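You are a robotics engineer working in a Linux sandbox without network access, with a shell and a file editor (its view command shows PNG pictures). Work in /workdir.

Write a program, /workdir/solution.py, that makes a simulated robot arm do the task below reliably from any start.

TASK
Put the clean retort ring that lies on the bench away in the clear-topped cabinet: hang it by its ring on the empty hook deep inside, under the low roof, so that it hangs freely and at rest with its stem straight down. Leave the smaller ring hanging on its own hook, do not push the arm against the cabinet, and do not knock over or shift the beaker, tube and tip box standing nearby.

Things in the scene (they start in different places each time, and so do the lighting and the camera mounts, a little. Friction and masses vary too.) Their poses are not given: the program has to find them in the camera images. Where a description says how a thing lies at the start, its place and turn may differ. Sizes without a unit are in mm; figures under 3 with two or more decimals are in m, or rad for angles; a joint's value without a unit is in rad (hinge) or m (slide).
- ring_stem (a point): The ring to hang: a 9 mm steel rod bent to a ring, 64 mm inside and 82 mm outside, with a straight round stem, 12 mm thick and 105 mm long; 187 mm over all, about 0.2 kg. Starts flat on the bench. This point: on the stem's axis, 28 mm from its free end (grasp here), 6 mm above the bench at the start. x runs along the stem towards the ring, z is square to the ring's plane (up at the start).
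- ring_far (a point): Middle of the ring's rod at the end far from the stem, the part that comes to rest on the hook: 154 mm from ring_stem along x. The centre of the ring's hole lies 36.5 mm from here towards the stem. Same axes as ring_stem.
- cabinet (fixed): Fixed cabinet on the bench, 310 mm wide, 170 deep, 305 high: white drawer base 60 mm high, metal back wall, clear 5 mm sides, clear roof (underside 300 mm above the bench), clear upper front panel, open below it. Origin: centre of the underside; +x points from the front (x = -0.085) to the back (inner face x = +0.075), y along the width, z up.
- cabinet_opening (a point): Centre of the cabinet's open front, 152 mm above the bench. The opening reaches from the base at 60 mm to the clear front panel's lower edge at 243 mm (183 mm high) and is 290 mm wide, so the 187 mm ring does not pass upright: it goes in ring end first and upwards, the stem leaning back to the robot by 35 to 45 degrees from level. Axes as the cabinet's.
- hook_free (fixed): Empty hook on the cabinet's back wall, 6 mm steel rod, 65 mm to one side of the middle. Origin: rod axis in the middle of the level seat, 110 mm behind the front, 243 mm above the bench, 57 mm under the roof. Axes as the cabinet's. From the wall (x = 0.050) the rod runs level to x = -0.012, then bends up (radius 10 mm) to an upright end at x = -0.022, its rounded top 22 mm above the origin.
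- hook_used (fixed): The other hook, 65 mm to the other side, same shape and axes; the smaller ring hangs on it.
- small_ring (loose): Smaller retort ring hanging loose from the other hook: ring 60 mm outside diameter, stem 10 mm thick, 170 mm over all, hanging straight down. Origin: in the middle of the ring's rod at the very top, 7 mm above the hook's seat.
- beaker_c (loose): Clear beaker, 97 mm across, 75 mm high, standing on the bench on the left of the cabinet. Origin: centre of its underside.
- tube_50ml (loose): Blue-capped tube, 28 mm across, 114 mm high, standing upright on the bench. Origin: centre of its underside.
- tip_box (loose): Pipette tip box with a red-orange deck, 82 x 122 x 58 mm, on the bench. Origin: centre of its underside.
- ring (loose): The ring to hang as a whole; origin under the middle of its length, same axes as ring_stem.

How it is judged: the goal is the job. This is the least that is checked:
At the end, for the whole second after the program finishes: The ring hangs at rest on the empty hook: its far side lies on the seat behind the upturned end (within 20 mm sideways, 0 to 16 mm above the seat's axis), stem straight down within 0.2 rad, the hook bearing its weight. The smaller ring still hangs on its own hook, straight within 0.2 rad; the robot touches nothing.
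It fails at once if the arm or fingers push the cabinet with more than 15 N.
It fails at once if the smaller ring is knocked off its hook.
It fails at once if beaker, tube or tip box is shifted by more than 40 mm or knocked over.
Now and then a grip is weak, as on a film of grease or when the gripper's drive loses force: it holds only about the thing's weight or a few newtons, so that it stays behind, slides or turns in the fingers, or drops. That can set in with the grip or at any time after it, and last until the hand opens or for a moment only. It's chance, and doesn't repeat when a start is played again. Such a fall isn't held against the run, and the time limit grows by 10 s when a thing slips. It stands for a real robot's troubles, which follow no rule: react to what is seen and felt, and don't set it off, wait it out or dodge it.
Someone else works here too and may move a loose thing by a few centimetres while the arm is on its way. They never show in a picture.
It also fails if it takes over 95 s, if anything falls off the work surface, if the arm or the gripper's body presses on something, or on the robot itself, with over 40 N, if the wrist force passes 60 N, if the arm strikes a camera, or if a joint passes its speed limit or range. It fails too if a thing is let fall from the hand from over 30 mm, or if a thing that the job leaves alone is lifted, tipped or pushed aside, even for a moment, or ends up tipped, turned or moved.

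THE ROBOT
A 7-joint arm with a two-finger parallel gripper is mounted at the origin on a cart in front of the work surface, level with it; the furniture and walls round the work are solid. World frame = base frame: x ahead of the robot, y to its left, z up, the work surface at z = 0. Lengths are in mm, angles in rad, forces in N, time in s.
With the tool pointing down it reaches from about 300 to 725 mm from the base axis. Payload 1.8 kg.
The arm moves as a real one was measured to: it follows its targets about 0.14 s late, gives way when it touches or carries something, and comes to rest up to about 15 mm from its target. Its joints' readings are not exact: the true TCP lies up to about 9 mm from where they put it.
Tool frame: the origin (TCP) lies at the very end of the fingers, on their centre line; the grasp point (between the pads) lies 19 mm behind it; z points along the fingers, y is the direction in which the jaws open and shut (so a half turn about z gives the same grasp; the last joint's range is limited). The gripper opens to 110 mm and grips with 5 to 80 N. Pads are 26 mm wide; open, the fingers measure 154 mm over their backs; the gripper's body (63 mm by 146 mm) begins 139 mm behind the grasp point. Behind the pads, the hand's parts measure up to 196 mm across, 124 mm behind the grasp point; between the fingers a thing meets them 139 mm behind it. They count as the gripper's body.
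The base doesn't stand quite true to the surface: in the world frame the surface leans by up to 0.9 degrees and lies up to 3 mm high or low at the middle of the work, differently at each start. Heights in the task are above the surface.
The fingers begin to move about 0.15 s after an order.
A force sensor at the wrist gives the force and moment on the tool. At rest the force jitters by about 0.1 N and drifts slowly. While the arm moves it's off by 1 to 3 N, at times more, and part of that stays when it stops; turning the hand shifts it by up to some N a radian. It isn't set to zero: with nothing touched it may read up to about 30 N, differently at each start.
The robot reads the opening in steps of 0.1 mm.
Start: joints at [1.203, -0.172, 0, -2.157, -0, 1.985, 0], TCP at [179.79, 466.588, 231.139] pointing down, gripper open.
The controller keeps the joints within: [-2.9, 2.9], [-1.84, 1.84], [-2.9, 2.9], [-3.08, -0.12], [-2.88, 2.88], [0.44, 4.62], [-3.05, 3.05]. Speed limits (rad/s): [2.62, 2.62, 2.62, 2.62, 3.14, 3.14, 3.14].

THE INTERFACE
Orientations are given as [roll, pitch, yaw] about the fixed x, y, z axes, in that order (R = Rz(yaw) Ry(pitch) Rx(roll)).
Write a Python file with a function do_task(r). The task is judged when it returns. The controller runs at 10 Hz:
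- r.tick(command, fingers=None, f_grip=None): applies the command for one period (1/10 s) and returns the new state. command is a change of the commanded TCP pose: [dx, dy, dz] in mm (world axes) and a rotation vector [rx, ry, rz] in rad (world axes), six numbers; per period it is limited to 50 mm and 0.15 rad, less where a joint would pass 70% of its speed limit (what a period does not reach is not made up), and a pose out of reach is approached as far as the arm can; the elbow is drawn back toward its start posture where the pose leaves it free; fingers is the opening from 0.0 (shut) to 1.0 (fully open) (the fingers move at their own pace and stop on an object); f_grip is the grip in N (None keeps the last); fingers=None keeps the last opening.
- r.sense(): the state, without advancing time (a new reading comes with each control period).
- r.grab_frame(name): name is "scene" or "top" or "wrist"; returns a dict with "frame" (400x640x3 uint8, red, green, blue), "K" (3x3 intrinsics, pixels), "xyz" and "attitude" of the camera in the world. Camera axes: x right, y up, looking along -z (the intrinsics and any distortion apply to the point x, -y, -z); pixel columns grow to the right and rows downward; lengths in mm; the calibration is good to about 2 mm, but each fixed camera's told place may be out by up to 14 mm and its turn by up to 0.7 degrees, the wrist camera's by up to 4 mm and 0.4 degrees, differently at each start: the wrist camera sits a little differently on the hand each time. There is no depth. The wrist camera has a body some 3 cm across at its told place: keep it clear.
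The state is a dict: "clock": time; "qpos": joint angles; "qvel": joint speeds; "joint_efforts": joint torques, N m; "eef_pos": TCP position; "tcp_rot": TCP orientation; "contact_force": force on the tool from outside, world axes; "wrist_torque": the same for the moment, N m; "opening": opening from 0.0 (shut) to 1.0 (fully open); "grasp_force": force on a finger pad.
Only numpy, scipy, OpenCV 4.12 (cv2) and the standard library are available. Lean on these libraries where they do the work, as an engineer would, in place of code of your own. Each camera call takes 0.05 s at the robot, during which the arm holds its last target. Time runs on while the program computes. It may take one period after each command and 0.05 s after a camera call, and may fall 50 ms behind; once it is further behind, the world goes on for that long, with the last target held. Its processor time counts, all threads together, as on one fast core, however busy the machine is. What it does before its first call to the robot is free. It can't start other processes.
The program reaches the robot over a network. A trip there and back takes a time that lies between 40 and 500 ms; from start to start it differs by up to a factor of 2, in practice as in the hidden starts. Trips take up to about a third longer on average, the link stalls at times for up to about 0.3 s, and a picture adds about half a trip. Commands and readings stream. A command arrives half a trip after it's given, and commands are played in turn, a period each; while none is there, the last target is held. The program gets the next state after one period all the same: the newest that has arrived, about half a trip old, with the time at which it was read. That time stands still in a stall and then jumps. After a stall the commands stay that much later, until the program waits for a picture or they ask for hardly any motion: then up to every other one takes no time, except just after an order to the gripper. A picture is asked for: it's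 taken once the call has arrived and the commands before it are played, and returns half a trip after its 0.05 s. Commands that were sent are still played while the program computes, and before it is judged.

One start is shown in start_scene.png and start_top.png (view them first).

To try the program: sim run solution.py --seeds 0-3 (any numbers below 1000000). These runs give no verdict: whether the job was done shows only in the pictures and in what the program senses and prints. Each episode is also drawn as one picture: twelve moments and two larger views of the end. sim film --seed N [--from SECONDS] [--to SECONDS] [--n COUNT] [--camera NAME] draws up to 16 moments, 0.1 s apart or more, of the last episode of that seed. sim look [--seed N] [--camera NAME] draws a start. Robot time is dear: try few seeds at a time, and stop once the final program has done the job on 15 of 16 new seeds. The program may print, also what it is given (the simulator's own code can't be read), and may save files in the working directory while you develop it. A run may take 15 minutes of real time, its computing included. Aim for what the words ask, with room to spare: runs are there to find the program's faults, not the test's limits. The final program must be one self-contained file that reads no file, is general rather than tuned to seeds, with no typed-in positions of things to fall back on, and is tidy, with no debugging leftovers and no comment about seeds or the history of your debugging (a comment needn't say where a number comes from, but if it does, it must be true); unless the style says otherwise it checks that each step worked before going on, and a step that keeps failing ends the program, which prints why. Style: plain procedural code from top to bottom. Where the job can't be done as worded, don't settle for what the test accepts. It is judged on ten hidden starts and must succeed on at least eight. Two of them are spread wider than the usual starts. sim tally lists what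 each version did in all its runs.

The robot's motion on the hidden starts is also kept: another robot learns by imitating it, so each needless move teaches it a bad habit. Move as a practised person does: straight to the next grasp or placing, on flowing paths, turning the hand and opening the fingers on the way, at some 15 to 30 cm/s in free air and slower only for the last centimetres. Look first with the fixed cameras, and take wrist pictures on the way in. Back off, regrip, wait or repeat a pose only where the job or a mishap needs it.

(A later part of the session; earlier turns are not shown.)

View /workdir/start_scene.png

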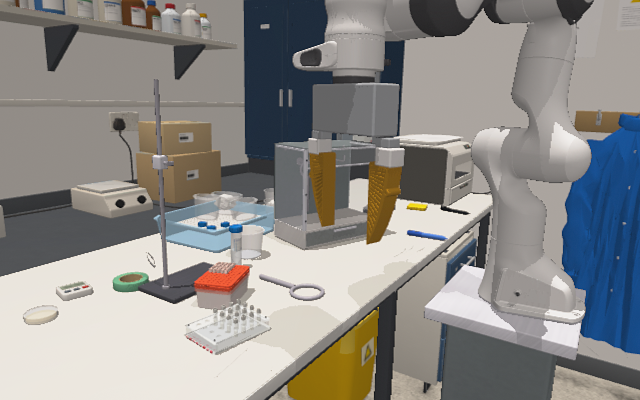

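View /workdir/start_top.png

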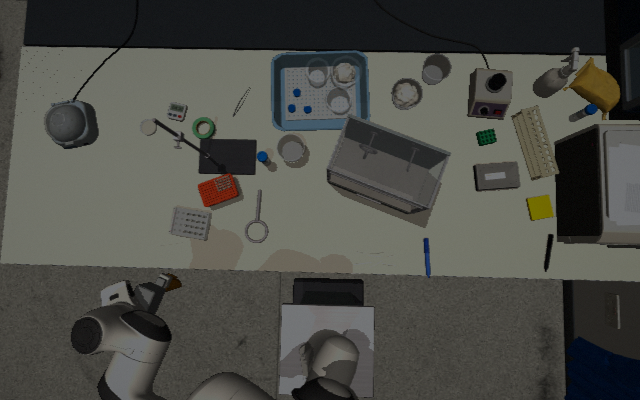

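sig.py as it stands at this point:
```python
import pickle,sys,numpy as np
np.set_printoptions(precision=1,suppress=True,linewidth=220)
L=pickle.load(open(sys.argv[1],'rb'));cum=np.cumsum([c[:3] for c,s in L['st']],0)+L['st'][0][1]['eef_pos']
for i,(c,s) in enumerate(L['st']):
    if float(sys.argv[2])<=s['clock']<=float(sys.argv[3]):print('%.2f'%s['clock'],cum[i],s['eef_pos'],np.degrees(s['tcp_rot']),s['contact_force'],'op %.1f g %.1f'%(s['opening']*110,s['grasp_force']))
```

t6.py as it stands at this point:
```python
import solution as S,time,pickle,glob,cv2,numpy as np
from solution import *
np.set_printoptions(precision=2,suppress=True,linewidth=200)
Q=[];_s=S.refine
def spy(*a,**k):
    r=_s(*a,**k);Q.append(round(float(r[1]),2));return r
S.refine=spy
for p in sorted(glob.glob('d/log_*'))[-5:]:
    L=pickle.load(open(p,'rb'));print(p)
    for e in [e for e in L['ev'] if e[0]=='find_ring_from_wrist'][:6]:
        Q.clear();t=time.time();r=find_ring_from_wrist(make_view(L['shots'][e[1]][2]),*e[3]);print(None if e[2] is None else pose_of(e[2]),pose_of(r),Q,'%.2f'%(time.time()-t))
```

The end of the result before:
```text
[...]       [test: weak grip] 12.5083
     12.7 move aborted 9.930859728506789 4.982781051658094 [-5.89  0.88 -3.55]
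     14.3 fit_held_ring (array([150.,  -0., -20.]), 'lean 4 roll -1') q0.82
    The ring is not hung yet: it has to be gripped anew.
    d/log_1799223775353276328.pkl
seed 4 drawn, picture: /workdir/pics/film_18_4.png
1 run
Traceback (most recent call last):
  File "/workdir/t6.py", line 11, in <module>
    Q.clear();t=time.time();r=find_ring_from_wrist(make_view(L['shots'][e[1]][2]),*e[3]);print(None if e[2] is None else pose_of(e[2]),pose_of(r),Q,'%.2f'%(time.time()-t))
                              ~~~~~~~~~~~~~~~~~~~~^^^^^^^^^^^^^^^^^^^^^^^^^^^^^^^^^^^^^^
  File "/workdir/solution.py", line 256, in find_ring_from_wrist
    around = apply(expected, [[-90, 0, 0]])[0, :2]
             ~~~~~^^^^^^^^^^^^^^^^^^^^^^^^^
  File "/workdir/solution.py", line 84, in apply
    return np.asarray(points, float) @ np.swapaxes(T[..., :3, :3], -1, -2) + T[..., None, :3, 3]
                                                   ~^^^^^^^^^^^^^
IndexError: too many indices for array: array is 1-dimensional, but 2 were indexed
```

```bash
cd /workdir; sim film --seed 3 --from 9 --to 18.5 --n 16 --camera scene; sim film --seed 4 --from 12.3 --to 16 --n 12 --camera top;python3 sig.py d/log_1799223775353276328.pkl 12 16; python3 sig.py d/log_1799223749807691927.pkl 9 17.5 | awk 'NR%3==0'; cp pics/part_7_3.png a.png; cp pics/part_8_4.png b.png
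```

View /workdir/a.png

View /workdir/pics/film_18_4.png

```text
picture: /workdir/pics/part_7_3.png
picture: /workdir/pics/part_8_4.png
12.02 [ 467.2 -159.2  146.9] [ 440.1 -143.5  127.5] [179.7 -22.3 -13. ] [-5.8 -0.2 -2.8] op 7.3 g 70.0
12.13 [ 470.  -159.6  153.4] [ 447.  -150.   133.7] [179.3 -22.9 -12.7] [-5.3  0.3 -3.9] op 7.3 g 70.0
12.22 [ 472.3 -159.   160.5] [ 451.9 -153.9  137.6] [179.2 -23.2 -12.6] [-5.7  0.2 -4. ] op 7.3 g 70.0
12.30 [ 475.  -158.4  167.3] [ 456.  -156.8  141.1] [179.1 -23.4 -12.4] [-6.2 -0.  -4.6] op 7.3 g 70.0
12.43 [ 478.6 -158.1  171.8] [ 460.2 -159.9  147.3] [179.1 -23.3 -12.3] [-5.9 -0.5 -4.1] op 7.3 g 70.0
12.51 [ 483.6 -157.8  173.9] [ 462.5 -160.9  151.3] [179.2 -23.2 -12.2] [-5.4 -0.6 -3.8] op 7.3 g 70.0
12.62 [ 489.4 -158.   173.7] [ 466.7 -161.2  157.9] [179.3 -23.1 -12.1] [-5.4  0.4 -3.2] op 7.3 g 70.0
12.73 [ 495.  -158.2  173.1] [ 471.2 -160.5  163.8] [179.4 -23.3 -12. ] [-5.9  0.9 -3.5] op 9.9 g 5.0
12.82 [ 493.7 -157.3  172.8] [ 474.6 -159.4  167.1] [179.6 -23.5 -12. ] [-5.7  0.5 -3.2] op 9.9 g 5.0
12.93 [ 491.2 -156.5  171.2] [ 478.4 -158.5  169. ] [179.8 -23.7 -11.9] [-6.  -0.1 -2.9] op 9.9 g 5.0
13.01 [ 486.7 -155.5  167. ] [ 480.6 -158.1  169.1] [179.9 -23.6 -11.9] [-5.   0.2 -2.4] op 9.9 g 5.0
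13.12 [ 480.5 -154.3  160.9] [ 481.9 -156.6  167.2] [179.9 -23.4 -11.7] [-5.1  0.1 -3.9] op 7.5 g 70.0
13.21 [ 473.3 -153.2  155.2] [ 481.6 -155.2  165.2] [180.  -23.2 -11.6] [-4.7  0.7 -3.7] op 7.5 g 70.0
13.32 [ 464.4 -151.6  150.5] [ 481.8 -153.9  163.3] [-180.   -23.2  -11.6] [-4.6 -0.3 -1.5] op 7.5 g 70.0
13.43 [ 452.6 -149.6  148.7] [ 481.6 -153.5  161.4] [-180.   -23.6  -11.6] [-2.7  0.2 -0.6] op 7.4 g 70.0
13.52 [ 438.9 -147.2  149.8] [ 480.7 -153.6  159.2] [179.9 -23.9 -11.5] [-1.6 -0.6  1.3] op 7.4 g 70.0
13.62 [ 424.1 -144.3  152.3] [ 479.7 -154.5  158.7] [179.7 -23.9 -11.4] [ 0.3 -0.   2.1] op 7.4 g 70.0
13.72 [ 409.2 -141.1  154.5] [ 476.4 -154.5  160.2] [179.5 -23.4 -11.3] [ 4.2 -1.6  4.3] op 7.4 g 70.0
13.82 [ 395.1 -138.   156.4] [ 471.6 -153.8  165.5] [179.4 -22.3 -11.2] [ 8.  -2.7  4.2] op 7.5 g 70.0
13.93 [ 381.8 -135.   156.2] [ 464.3 -152.6  174.7] [179.3 -20.3 -11.1] [11.6 -3.1  4.9] op 7.5 g 70.0
14.03 [ 370.3 -132.4  152.6] [ 458.  -151.5  184. ] [179.2 -18.3 -11.1] [16.7 -3.2  4.8] op 7.5 g 70.0
14.12 [ 361.3 -130.4  146.1] [ 454.8 -150.7  189.3] [179.2 -17.  -11.2] [22.1 -4.1  3.7] op 7.5 g 70.0
14.22 [ 354.7 -129.1  139.2] [ 452.1 -150.   194.1] [179.1 -15.9 -11.2] [24.5 -5.6  4.8] op 7.5 g 70.0
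14.33 [ 349.7 -128.3  132.8] [ 451.1 -149.8  195.6] [179.1 -15.5 -11.2] [27.2 -5.8  5. ] op 7.5 g 70.0
14.80 [ 343.2 -127.1  129.4] [ 451.5 -151.   193.3] [179.  -15.8 -11. ] [30.5 -5.9  7.4] op 7.5 g 70.0
14.88 [ 324.1 -123.8  131. ] [ 451.4 -151.   193.3] [179.  -15.8 -11. ] [30.5 -5.7  7.6] op 7.5 g 70.0
14.99 [ 304.5 -124.3  134.1] [ 451.3 -151.1  193.1] [179.  -15.8 -11. ] [32.7 -6.   8.4] op 7.5 g 70.0
15.11 [ 282.4 -131.2  135.8] [ 450.5 -151.5  193.3] [178.9 -15.6 -10.8] [38.6 -6.8  9.9] op 7.5 g 70.0
15.22 [ 254.8 -141.6  133.3] [ 449.2 -153.7  194.9] [178.5 -15.3  -9.9] [39.7 -6.  10.2] op 7.5 g 70.0
15.31 [ 230.  -147.2  129.4] [ 448.1 -158.2  195.4] [177.8 -15.3  -8. ] [42.8 -5.2 10.6] op 7.5 g 70.0
15.42 [ 213.2 -139.9  126.2] [ 446.9 -168.3  195.8] [176.2 -15.5  -3.8] [43.5 -3.1 13.1] op 7.5 g 70.0
15.52 [ 202.1 -118.1  124.2] [ 447.7 -179.   193.2] [173.6 -16.3   1.5] [41.7 -2.5 13.4] op 7.6 g 70.0
15.62 [195.8 -88.1 123.5] [ 450.1 -182.4  188.2] [170.9 -17.4   6.6] [38.5 -5.9 15.9] op 7.6 g 71.6
15.70 [189.4 -58.  124.4] [ 452.1 -177.7  184. ] [169.1 -18.4   9.8] [ 34.8 -12.2  18.7] op 8.2 g 74.8
15.82 [185.4 -30.1 126.2] [ 454.7 -160.8  179.4] [167.6 -19.3  12.8] [ 31.5 -19.   18.6] op 9.9 g 87.3
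9.22 [368.   52.8 183.5] [415.  117.1 180.3] [179.6  11.   55.4] [ 2.5  2.  -0.5] op 7.2 g 70.0
9.52 [332.9 -16.3 182.2] [377.   50.4 180.1] [-179.1    8.2   46.5] [ 2.1 -1.8 -0.4] op 9.8 g 5.6
10.17 [338.6 -15.2 200.2] [330.1 -16.8 176.4] [-178.5    4.2   33.3] [ 2.5  0.2 -4.9] op 8.9 g 5.0
10.47 [344.1 -11.1 240.3] [339.9 -12.  188.2] [179.8   3.8  33.4] [ 3.   1.  -4.5] op 8.3 g 5.0
10.77 [370.8  40.3 251.7] [346.7 -11.3 229.1] [179.1   4.3  33.2] [ 1.8 -0.9 -0.5] op 0.5 g 0.0
11.08 [405.9 110.  251.3] [365.6  34.3 252.5] [178.7   2.1  39. ] [ 1.3  0.4 -1.2] op 0.5 g 0.0
11.38 [437.4 164.8 248.6] [397.5 102.8 251. ] [179.    1.3  48.6] [2.5 0.7 1.1] op 0.5 g 0.0
11.68 [443.1 173.4 247.7] [429.8 155.7 245.1] [179.7   1.1  56. ] [2.8 1.  0. ] op 0.5 g 0.0
11.97 [441.5 173.3 221.1] [440.8 166.9 242.1] [-179.8    1.2   57.8] [ 2.5  0.  -0.4] op 0.5 g 0.0
12.28 [440.4 175.7 177.2] [443.9 169.  226.2] [179.9   0.6  58.1] [1.4 0.2 2.2] op 0.5 g 0.0
12.56 [439.8 178.5 139.8] [442.7 169.4 184.5] [180.    0.4  58.3] [ 3.5 -0.2  0.4] op 0.5 g 0.0
12.88 [439.8 180.5 134.6] [441.1 171.7 140.9] [-179.8    0.5   58.8] [ 2.9 -0.  -1.1] op 0.5 g 0.0
13.18 [440.1 181.  126. ] [441.1 173.6 133.2] [-179.7    0.4   59. ] [ 2.1 -0.1  0.3] op 0.5 g 0.0
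13.47 [435.  172.9 106.1] [442.4 174.8 129.9] [180.   -0.   59.1] [ 2.8 -0.3  0.7] op 0.5 g 0.0
13.77 [428.1 161.4  87.3] [436.8 171.2 109.8] [-180.     0.    59.2] [ 1.4 -1.   1.1] op 0.5 g 0.0
14.08 [423.5 151.   65.9] [428.9 160.3  89.4] [-179.8    0.1   59.3] [0.8 0.3 0.7] op 0.5 g 0.0
14.38 [420.3 143.7  45.6] [423.5 152.   69.7] [-179.9   -0.1   59.4] [2.3 0.4 0.6] op 0.5 g 0.0
14.68 [419.1 139.1  29.9] [419.5 144.7  48.7] [-179.9   -0.1   59.3] [ 1.8 -0.3  0.2] op 0.5 g 0.0
14.93 [418.2 136.2  17.6] [418.4 140.8  35.2] [-179.9   -0.1   59.3] [ 1.5 -0.4  0.5] op 0.5 g 0.0
15.26 [418.  135.7  10.8] [417.4 137.8  22.8] [-179.9    0.1   59.3] [ 1.8 -0.2 -0.2] op 0.5 g 0.0
15.56 [418.  135.7   4.8] [417.8 137.3  18.6] [-179.9   -0.1   59.3] [ 2.5 -0.2  0.2] op 0.5 g 0.0
15.88 [418.  135.7  -1.2] [417.5 136.6  11.5] [-179.9   -0.    59.2] [ 2.3 -0.3 -0. ] op 0.5 g 0.0
16.17 [418.  135.7  -7.2] [417.8 136.3   5.7] [-179.9   -0.    59.2] [ 2.2 -0.2  0. ] op 0.5 g 0.0
16.47 [418.  135.7 -11.8] [418.1 136.   -0.2] [-179.9   -0.    59.2] [ 1.1 -0.2  4.1] op 0.5 g 2.3
16.77 [418.  135.7 -12.3] [418.2 136.1  -0.4] [-179.9   -0.1   59.2] [-0.4 -0.7  8. ] op 0.5 g 3.9
17.06 [418.  135.7 -12.3] [418.2 136.1  -0.5] [-179.9   -0.1   59.2] [-0.9 -0.8  9.2] op 0.5 g 4.6
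17.38 [418.  135.7 -12.3] [418.5 137.7  -0.7] [-180.    -0.3   59.3] [-2.9 -0.7 13.4] op 26.8 g 6.6
```

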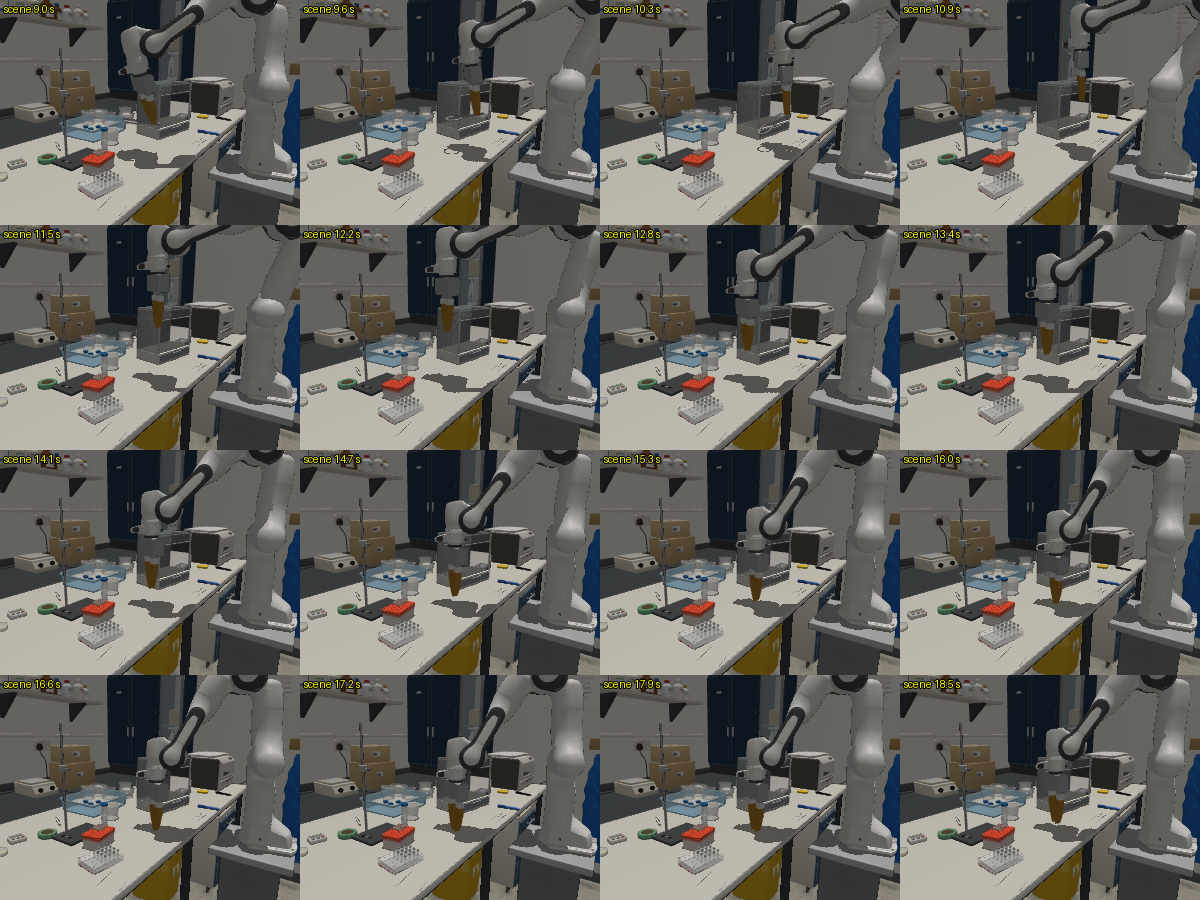

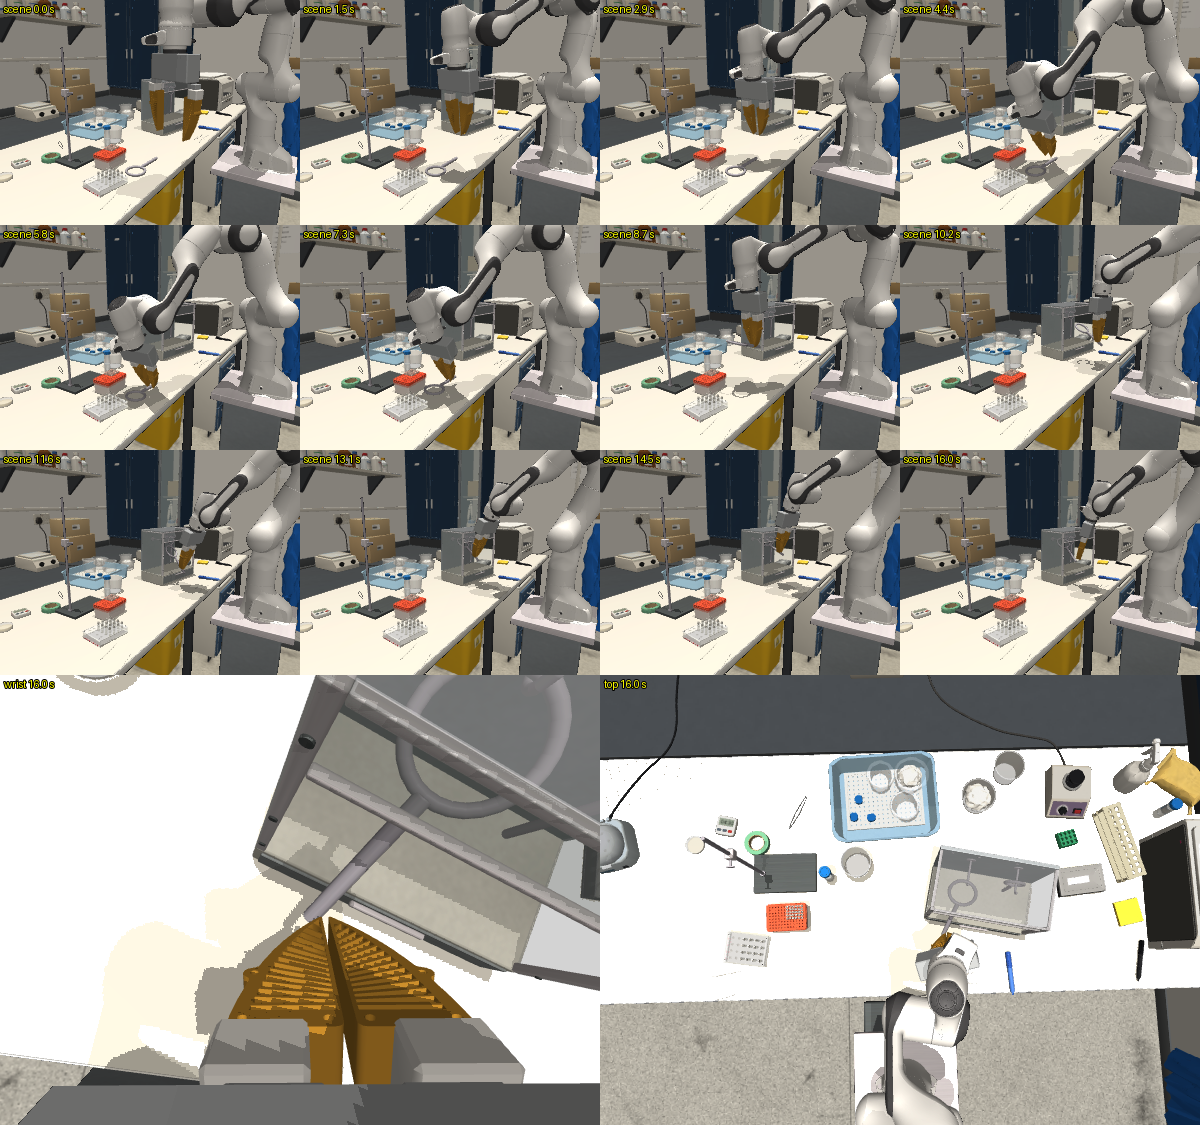

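View /workdir/pics/film_17_3.png

```bash
cd /workdir; sed -i "s/\[-5:\]/[-7:]/" t6.py; python3 t6.py; sed -n '/^def check_held/,$p' solution.py
```

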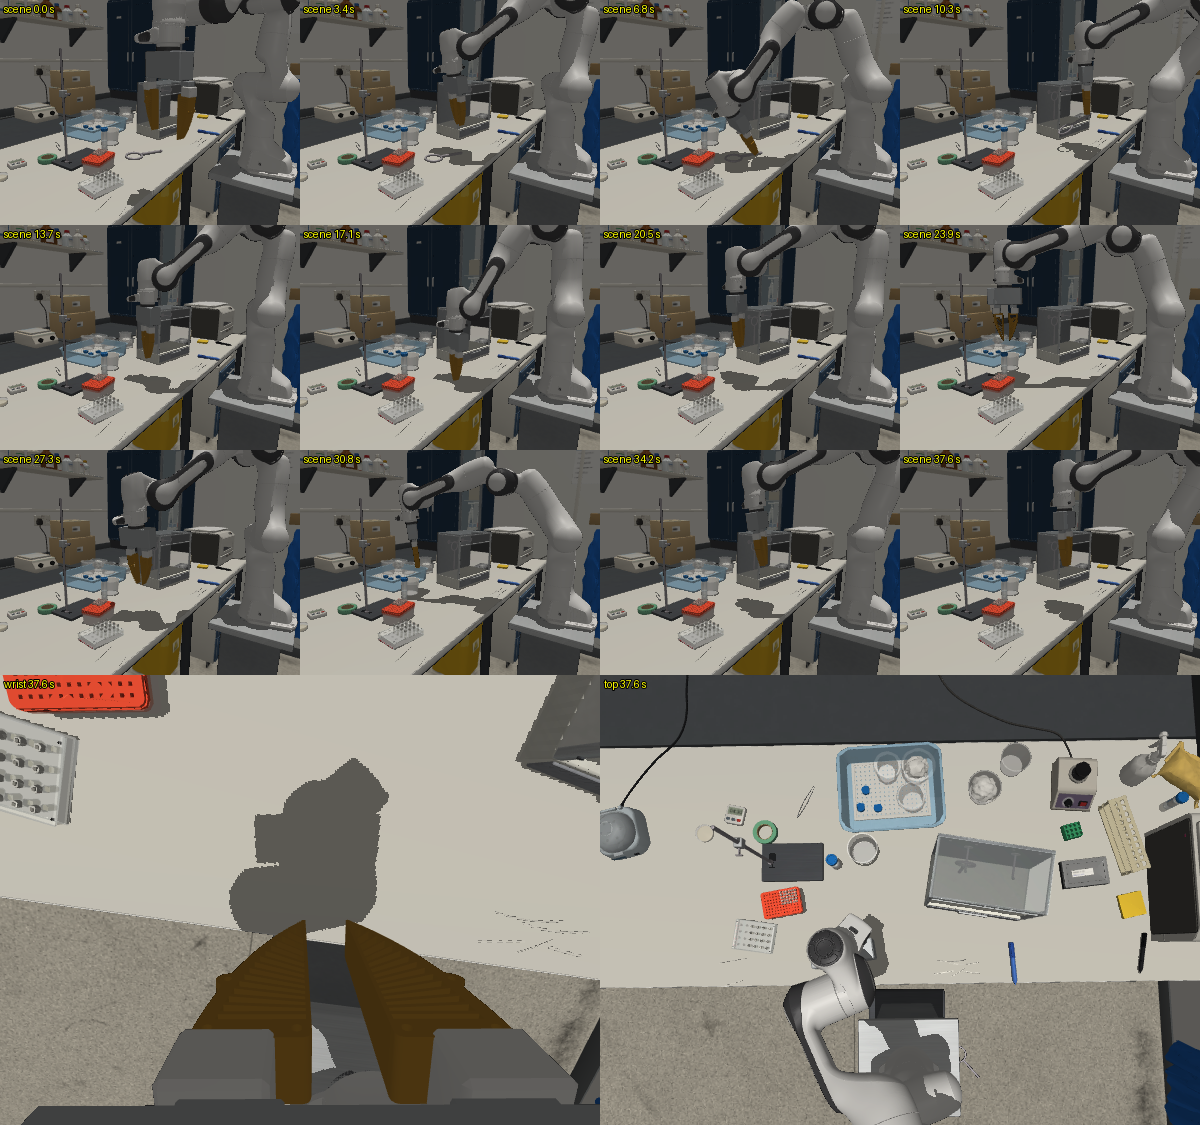

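```text
d/log_1799223540243427605.pkl
[455.31 121.64   7.48  -1.83   0.    -0.01] [454.44 120.4   12.97  -1.83   0.01  -0.02] [0.86, 0.84, 0.86, 0.83, 0.35, 0.38] 0.07
[452.45 119.15  11.19  -1.89   0.01  -0.01] [454.44 118.37  11.53  -1.83   0.02  -0.01] [0.89, 0.79, 0.89, 0.86, 0.18, 0.19] 0.07
d/log_1799223544441967578.pkl
[547.54  42.8    9.34  -2.06   0.    -0.  ] [554.05  39.43   8.    -2.     0.    -0.  ] [0.36, 0.34, 0.77, 0.79, 0.31, 0.29] 0.07
[547.18  41.01  10.41  -2.03   0.01  -0.01] [549.12  38.54  10.93  -2.02  -0.    -0.02] [0.87, 0.77, 0.86, 0.75, 0.31, 0.34] 0.07
d/log_1799223550335732553.pkl
[434.91  75.54   8.33   2.77   0.     0.  ] [435.19  76.47   8.72   2.74  -0.     0.01] [0.74, 0.77, 0.76, 0.74, 0.19, 0.2] 0.06
None [433.96  75.11  10.52   2.76  -0.01   0.01] [0.79, 0.77, 0.78, 0.74, 0.22, 0.23] 0.06
[436.34  74.75   6.81   2.76   0.02  -0.  ] [433.54  75.48  12.07   2.76  -0.01   0.02] [0.25, 0.26, 0.74, 0.73, 0.54, 0.39] 0.08
[433.33  75.64  10.74   2.76  -0.01  -0.01] [435.29  76.12   9.     2.74  -0.     0.01] [0.74, 0.75, 0.75, 0.74, 0.23, 0.25] 0.06
None [433.75  74.9    7.99   2.76  -0.03  -0.03] [0.78, 0.79, 0.78, 0.76, 0.23, 0.18] 0.06
[437.27  74.58   4.18   2.76   0.01  -0.  ] [433.74  75.39  12.14   2.76  -0.01   0.01] [0.26, 0.24, 0.74, 0.72, 0.45, 0.37] 0.07
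d/log_1799223555823204898.pkl
[379.21 164.88   3.46  -2.95   0.01  -0.01] [379.16 164.21   4.5   -2.95   0.    -0.03] [0.46, 0.49, 0.86, 0.87, 0.21, 0.2] 0.06
[380.95 161.39   6.42  -2.85  -0.01   0.01] [378.59 164.31   6.01  -2.96   0.02  -0.04] [0.89, 0.86, 0.89, 0.75, 0.28, 0.27] 0.06
[380.11 164.69   7.25  -2.95  -0.01   0.02] [378.89 163.87   6.64  -2.95   0.    -0.03] [0.86, 0.83, 0.85, 0.87, 0.25, 0.24] 0.06
[379.8  167.22   6.95  -3.02  -0.02   0.02] [378.76 164.2    6.84  -2.96   0.02  -0.03] [0.91, 0.88, 0.92, 0.85, 0.28, 0.31] 0.06
d/log_1799223705655765387.pkl
[454.57 248.04  -5.37   3.01  -0.     0.02] [455.04 250.15  -5.4    3.01  -0.     0.01] [0.73, 0.72, 0.71, 0.83, 0.42, 0.34] 0.06
[454.48 247.24   1.84   3.     0.05  -0.03] [454.86 249.33   1.49   3.     0.05  -0.03] [0.67, 0.67, 0.68, 0.67, 0.27, 0.24] 0.06
[451.14 243.26  -4.52   3.04  -0.     0.01] [451.44 245.41  -4.52   3.04  -0.     0.01] [0.19, 0.24, 0.82, 0.83, 0.58, 0.57] 0.08
[451.56 243.25  -3.6    3.04  -0.     0.02] [451.87 245.41  -2.93   3.04   0.     0.02] [0.73, 0.83, 0.83, 0.82, 0.23, 0.23] 0.07
[454.   241.88   0.77   3.05   0.05  -0.03] [454.03 244.46   1.17   3.04   0.06  -0.03] [0.65, 0.61, 0.69, 0.62, 0.2, 0.18] 0.06
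d/log_1799223749807691927.pkl
[494.97 265.39   3.15   1.03  -0.01  -0.02] [496.3  265.81  10.22   1.04   0.02  -0.01] [0.13, 0.12, 0.9, 0.87, 0.22, 0.22] 0.06
[494.45 267.07   8.4    1.04  -0.01   0.03] [495.66 266.34   8.37   1.04  -0.01   0.03] [0.87, 0.74, 0.89, 0.75, 0.22, 0.21] 0.06
def check_held(arm, view, expected):
    """The ring's frame in the tool frame, or None if the fingers are empty."""
    if not stem_between_fingers(arm):
        return None
    held = fit_held_ring(view, expected)
    if held is None:        # hidden by the fingers, so it hangs down from them
        held = ring_in_tool(-90 * DEG - arm['pose'][5], 0, GRASP_AT)
    return held


def fit_to_hang(arm, held):
    return held is not None and grip_is_firm(arm) and lean_of(held) > LEAST_LEAN and held[0, 3] > 122


def with_ring(held):
    return np.vstack([SHUT_HAND, np.c_[apply(held, RING_SPHERES[:, :3]), RING_SPHERES[:, 3]]])


def back_out(r, arm, cabinet, opening=None):
    """Draw the hand out of the cabinet, if it is in there."""
    x, y, z = apply(np.linalg.inv(cabinet), [arm['pose'][:3]])[0]
    if x > -215 and abs(y) < 145:
        inside, outside = arm['pose'].copy(), arm['pose'].copy()
        inside[:3] = apply(cabinet, [[min(x, -125), y, min(z, 135)]])[0]
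        outside[:3], outside[5] = apply(cabinet, [[-235, y, 150]])[0], 0
        move(r, arm, [(inside, 100), (outside, 150)], opening=opening)


def set_down(r, arm, held, spot, cabinet):
    """Lay the ring on a free spot of the bench, far end first, letting it turn in the fingers."""
    distance, pose = np.linalg.norm(held[:3, 3]), pose_of(spot, np.arctan2(spot[1, 3], spot[0, 3]))
    pose[4:] = 0
    droop = np.clip(-lean_of(held), 0, 80 * DEG)
    pitch = -max(lean_of(held), 0)

    def on_arc(angle):
        tcp = apply(frame(pose), [[-distance * np.cos(angle), 0, distance * np.sin(angle)]])[0]
        return np.r_[tcp, pose[3], 0, pitch]

    touching = on_arc(droop)
    if np.linalg.norm(arm['pose'][:2] - touching[:2]) > distance + 20:
        height = CARRY_Z + 0.6 * distance * np.sin(droop)
        start, goal = arm['pose'].copy(), touching.copy()
        start[2] = goal[2] = height
        move(r, arm, [(start, 150)] + route(start, goal, with_ring(held), cabinet))
    move(r, arm, [(raised(touching, 15), 150)])
    wait(r, arm, 1, grip=LIGHT_GRIP if droop > 5 * DEG else GRIP)
    arc = [(raised(on_arc(angle), -3), 80) for angle in np.linspace(droop, 0, 7) if angle > 8 * DEG]
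    lower_until_contact(r, arm, arc + [(raised(on_arc(0), 10), 50)], 20, 3.5, 30)
    wait(r, arm, 5, opening=OPENING)


def find_again(r, arm, cabinet, spot):
    """Look for a ring that is not in the hand: first below the hand, then over the whole bench."""
    above = arm['pose'] * [1, 1, 0, 1, 1, 0.3] + [0, 0, max(arm['pose'][2], 140), 0, 0, 0]
    if clearance(above[None], OPEN_HAND, cabinet)[0] < 15:
        above = backed_off(arm['pose'], max(140 - arm['pose'][2], 0))
    wait(r, arm, 4, opening=OPENING)
    move(r, arm, [(above, 170)])
    heights = [spot[2, 3] - STEM_ROD, cabinet[2, 3] + FLOOR_Z]
    ring = find_ring_from_wrist(look(r, arm), frame(above) @ frame([GRASP_AT, 0, 0, 0, 0, 0]), heights, 300.0)
    if ring is None:
        ring = find_ring_from_top(look(r, arm, 'top'), heights)
    if ring is None:
        move(r, arm, route(arm['pose'], arm['home'], OPEN_HAND, cabinet))
        ring = find_ring_from_top(look(r, arm, 'top'), heights)
    if ring is None:
        raise Failed('the ring is lost: no camera sees it lying within reach')
    return ring


def hook_on(r, arm, held, cabinet, side):
    """Carry the ring in and rest it on the hook. Returns success, and the ring and cabinet as last seen."""
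    def at(x, z, rise):
        return pose_at_cabinet(cabinet, side, held, x, z, rise)

    start, before = arm['pose'].copy(), at(-125, 205, lean_of(held) / DEG)
    start[2] = max(start[2], CARRY_Z)
    upright = start * [1, 1, 1, 1, 1, 0.3]
    if clearance(upright[None], with_ring(held), cabinet)[0] > 40:
        start = upright
    legs = [(start, 200)] + route(start, before, with_ring(held), cabinet) + [(at(-36, 226, 49), 160)]
    if not move(r, arm, legs, carrying=True):
        return False, held, cabinet

    view = look(r, arm)
    held, seen = check_held(arm, view, held), fit_cabinet_from_front(view, cabinet)
    if seen is None or not fit_to_hang(arm, held):
        return False, held, cabinet
    cabinet = seen
    if not move(r, arm, [(at(-22, 252, 50), 90), (at(-18, 285, 50), 80), (at(14, 283, 51), 60)], carrying=True):
        return False, held, cabinet

    view = look(r, arm)
    held, seen = check_held(arm, view, held), fit_cabinet_through_roof(view, cabinet)
    if seen is None or not fit_to_hang(arm, held):
        return False, held, cabinet
    cabinet = seen
    seated = lower_until_contact(r, arm, [(at(16, 273, 53), 40), (at(16, SEAT_Z + 7, 58), 40)], 18, 1.0, 24)
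    return seated, held, cabinet


def let_go(r, arm, cabinet, side):
    """Open, draw back, and watch until the ring hangs still. False if it is not on the hook."""
    wait(r, arm, 3, opening=OPENING)
    move(r, arm, [(backed_off(arm['pose'], 50), 100)], trim=False)
    ring, ends, misses = None, [], 0
    for _ in range(30):
        view = look(r, arm)
        ring = fit_hanging_ring(view, cabinet, side, ring)
        misses = misses + 1 if ring is None else 0
        if misses == 4:
            return False
        if ring is not None:
            ends.append(apply(ring, [[-STEM_END, 0, 0]])[0])
            if len(ends) >= 4 and np.ptp(ends[-4:], axis=0)[:2].max() < 1.5 and ring[2, 0] > np.cos(0.15):
                return True
        wait(r, arm, 2)
    raise Failed('the ring is on the hook but does not come to rest hanging straight')


def do_job(r, arm):
    view = look(r, arm, 'top')
    cabinet, side = find_cabinet(view)
    ring = find_ring_from_top(view, [0.0])
    if ring is None:
        raise Failed('the ring was not found in the top picture')
    spot = None
    for _ in range(5):
        seen, view = hover_over(r, arm, ring, cabinet)
        if spot is None:
            # The first sight gives a free place on the bench, the bench's height and the top camera's
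            # error, which the cabinet shares. That is only partly trusted: the ring may have been moved.
            spot = ring if seen is None else seen
            error = spot[:3, 3] - ring[:3, 3]
            trust = min(0.7, 10 / (np.linalg.norm(error[:2]) + 1e-6))
            cabinet[:3, 3] += error * [trust, trust, 1]
        held = None if seen is None else pick(r, arm, seen, view, cabinet)
        for _ in range(3):
            if not fit_to_hang(arm, held):
                break
            seated, held, cabinet = hook_on(r, arm, held, cabinet, side)
            if seated and let_go(r, arm, cabinet, side):
                return
            back_out(r, arm, cabinet)
            held = None if held is None else check_held(arm, look(r, arm), held)
        print('The ring is not hung yet: it has to be gripped anew.')
        if held is not None:
            set_down(r, arm, held, spot, cabinet)
        ring = find_again(r, arm, cabinet, spot)
    raise Failed('five grips in a row did not get the ring onto the hook')


def do_task(r):
    state = r.sense()
    home = measured_pose(state, state['qpos'][0])
    arm = dict(state=state, home=home, pose=home, trim=np.zeros(6), history=[np.r_[home, home]] * 9,
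               jaw_offset=None, deadline=state['clock'] + TIME_LIMIT)
    try:
        do_job(r, arm)
        print('Done: the ring hangs at rest on the hook.')
    except Failed as reason:
        print('Stopped:', reason)
Traceback (most recent call last):
  File "/workdir/t6.py", line 11, in <module>
    Q.clear();t=time.time();r=find_ring_from_wrist(make_view(L['shots'][e[1]][2]),*e[3]);print(None if e[2] is None else pose_of(e[2]),pose_of(r),Q,'%.2f'%(time.time()-t))
                                                                                                                                       ~~~~~~~^^^
  File "/workdir/solution.py", line 72, in pose_of
    yaw, roll, pitch = Rotation.from_matrix(T[:3, :3]).as_euler('ZXY')
                                            ~^^^^^^^^
TypeError: 'NoneType' object is not subscriptable
```

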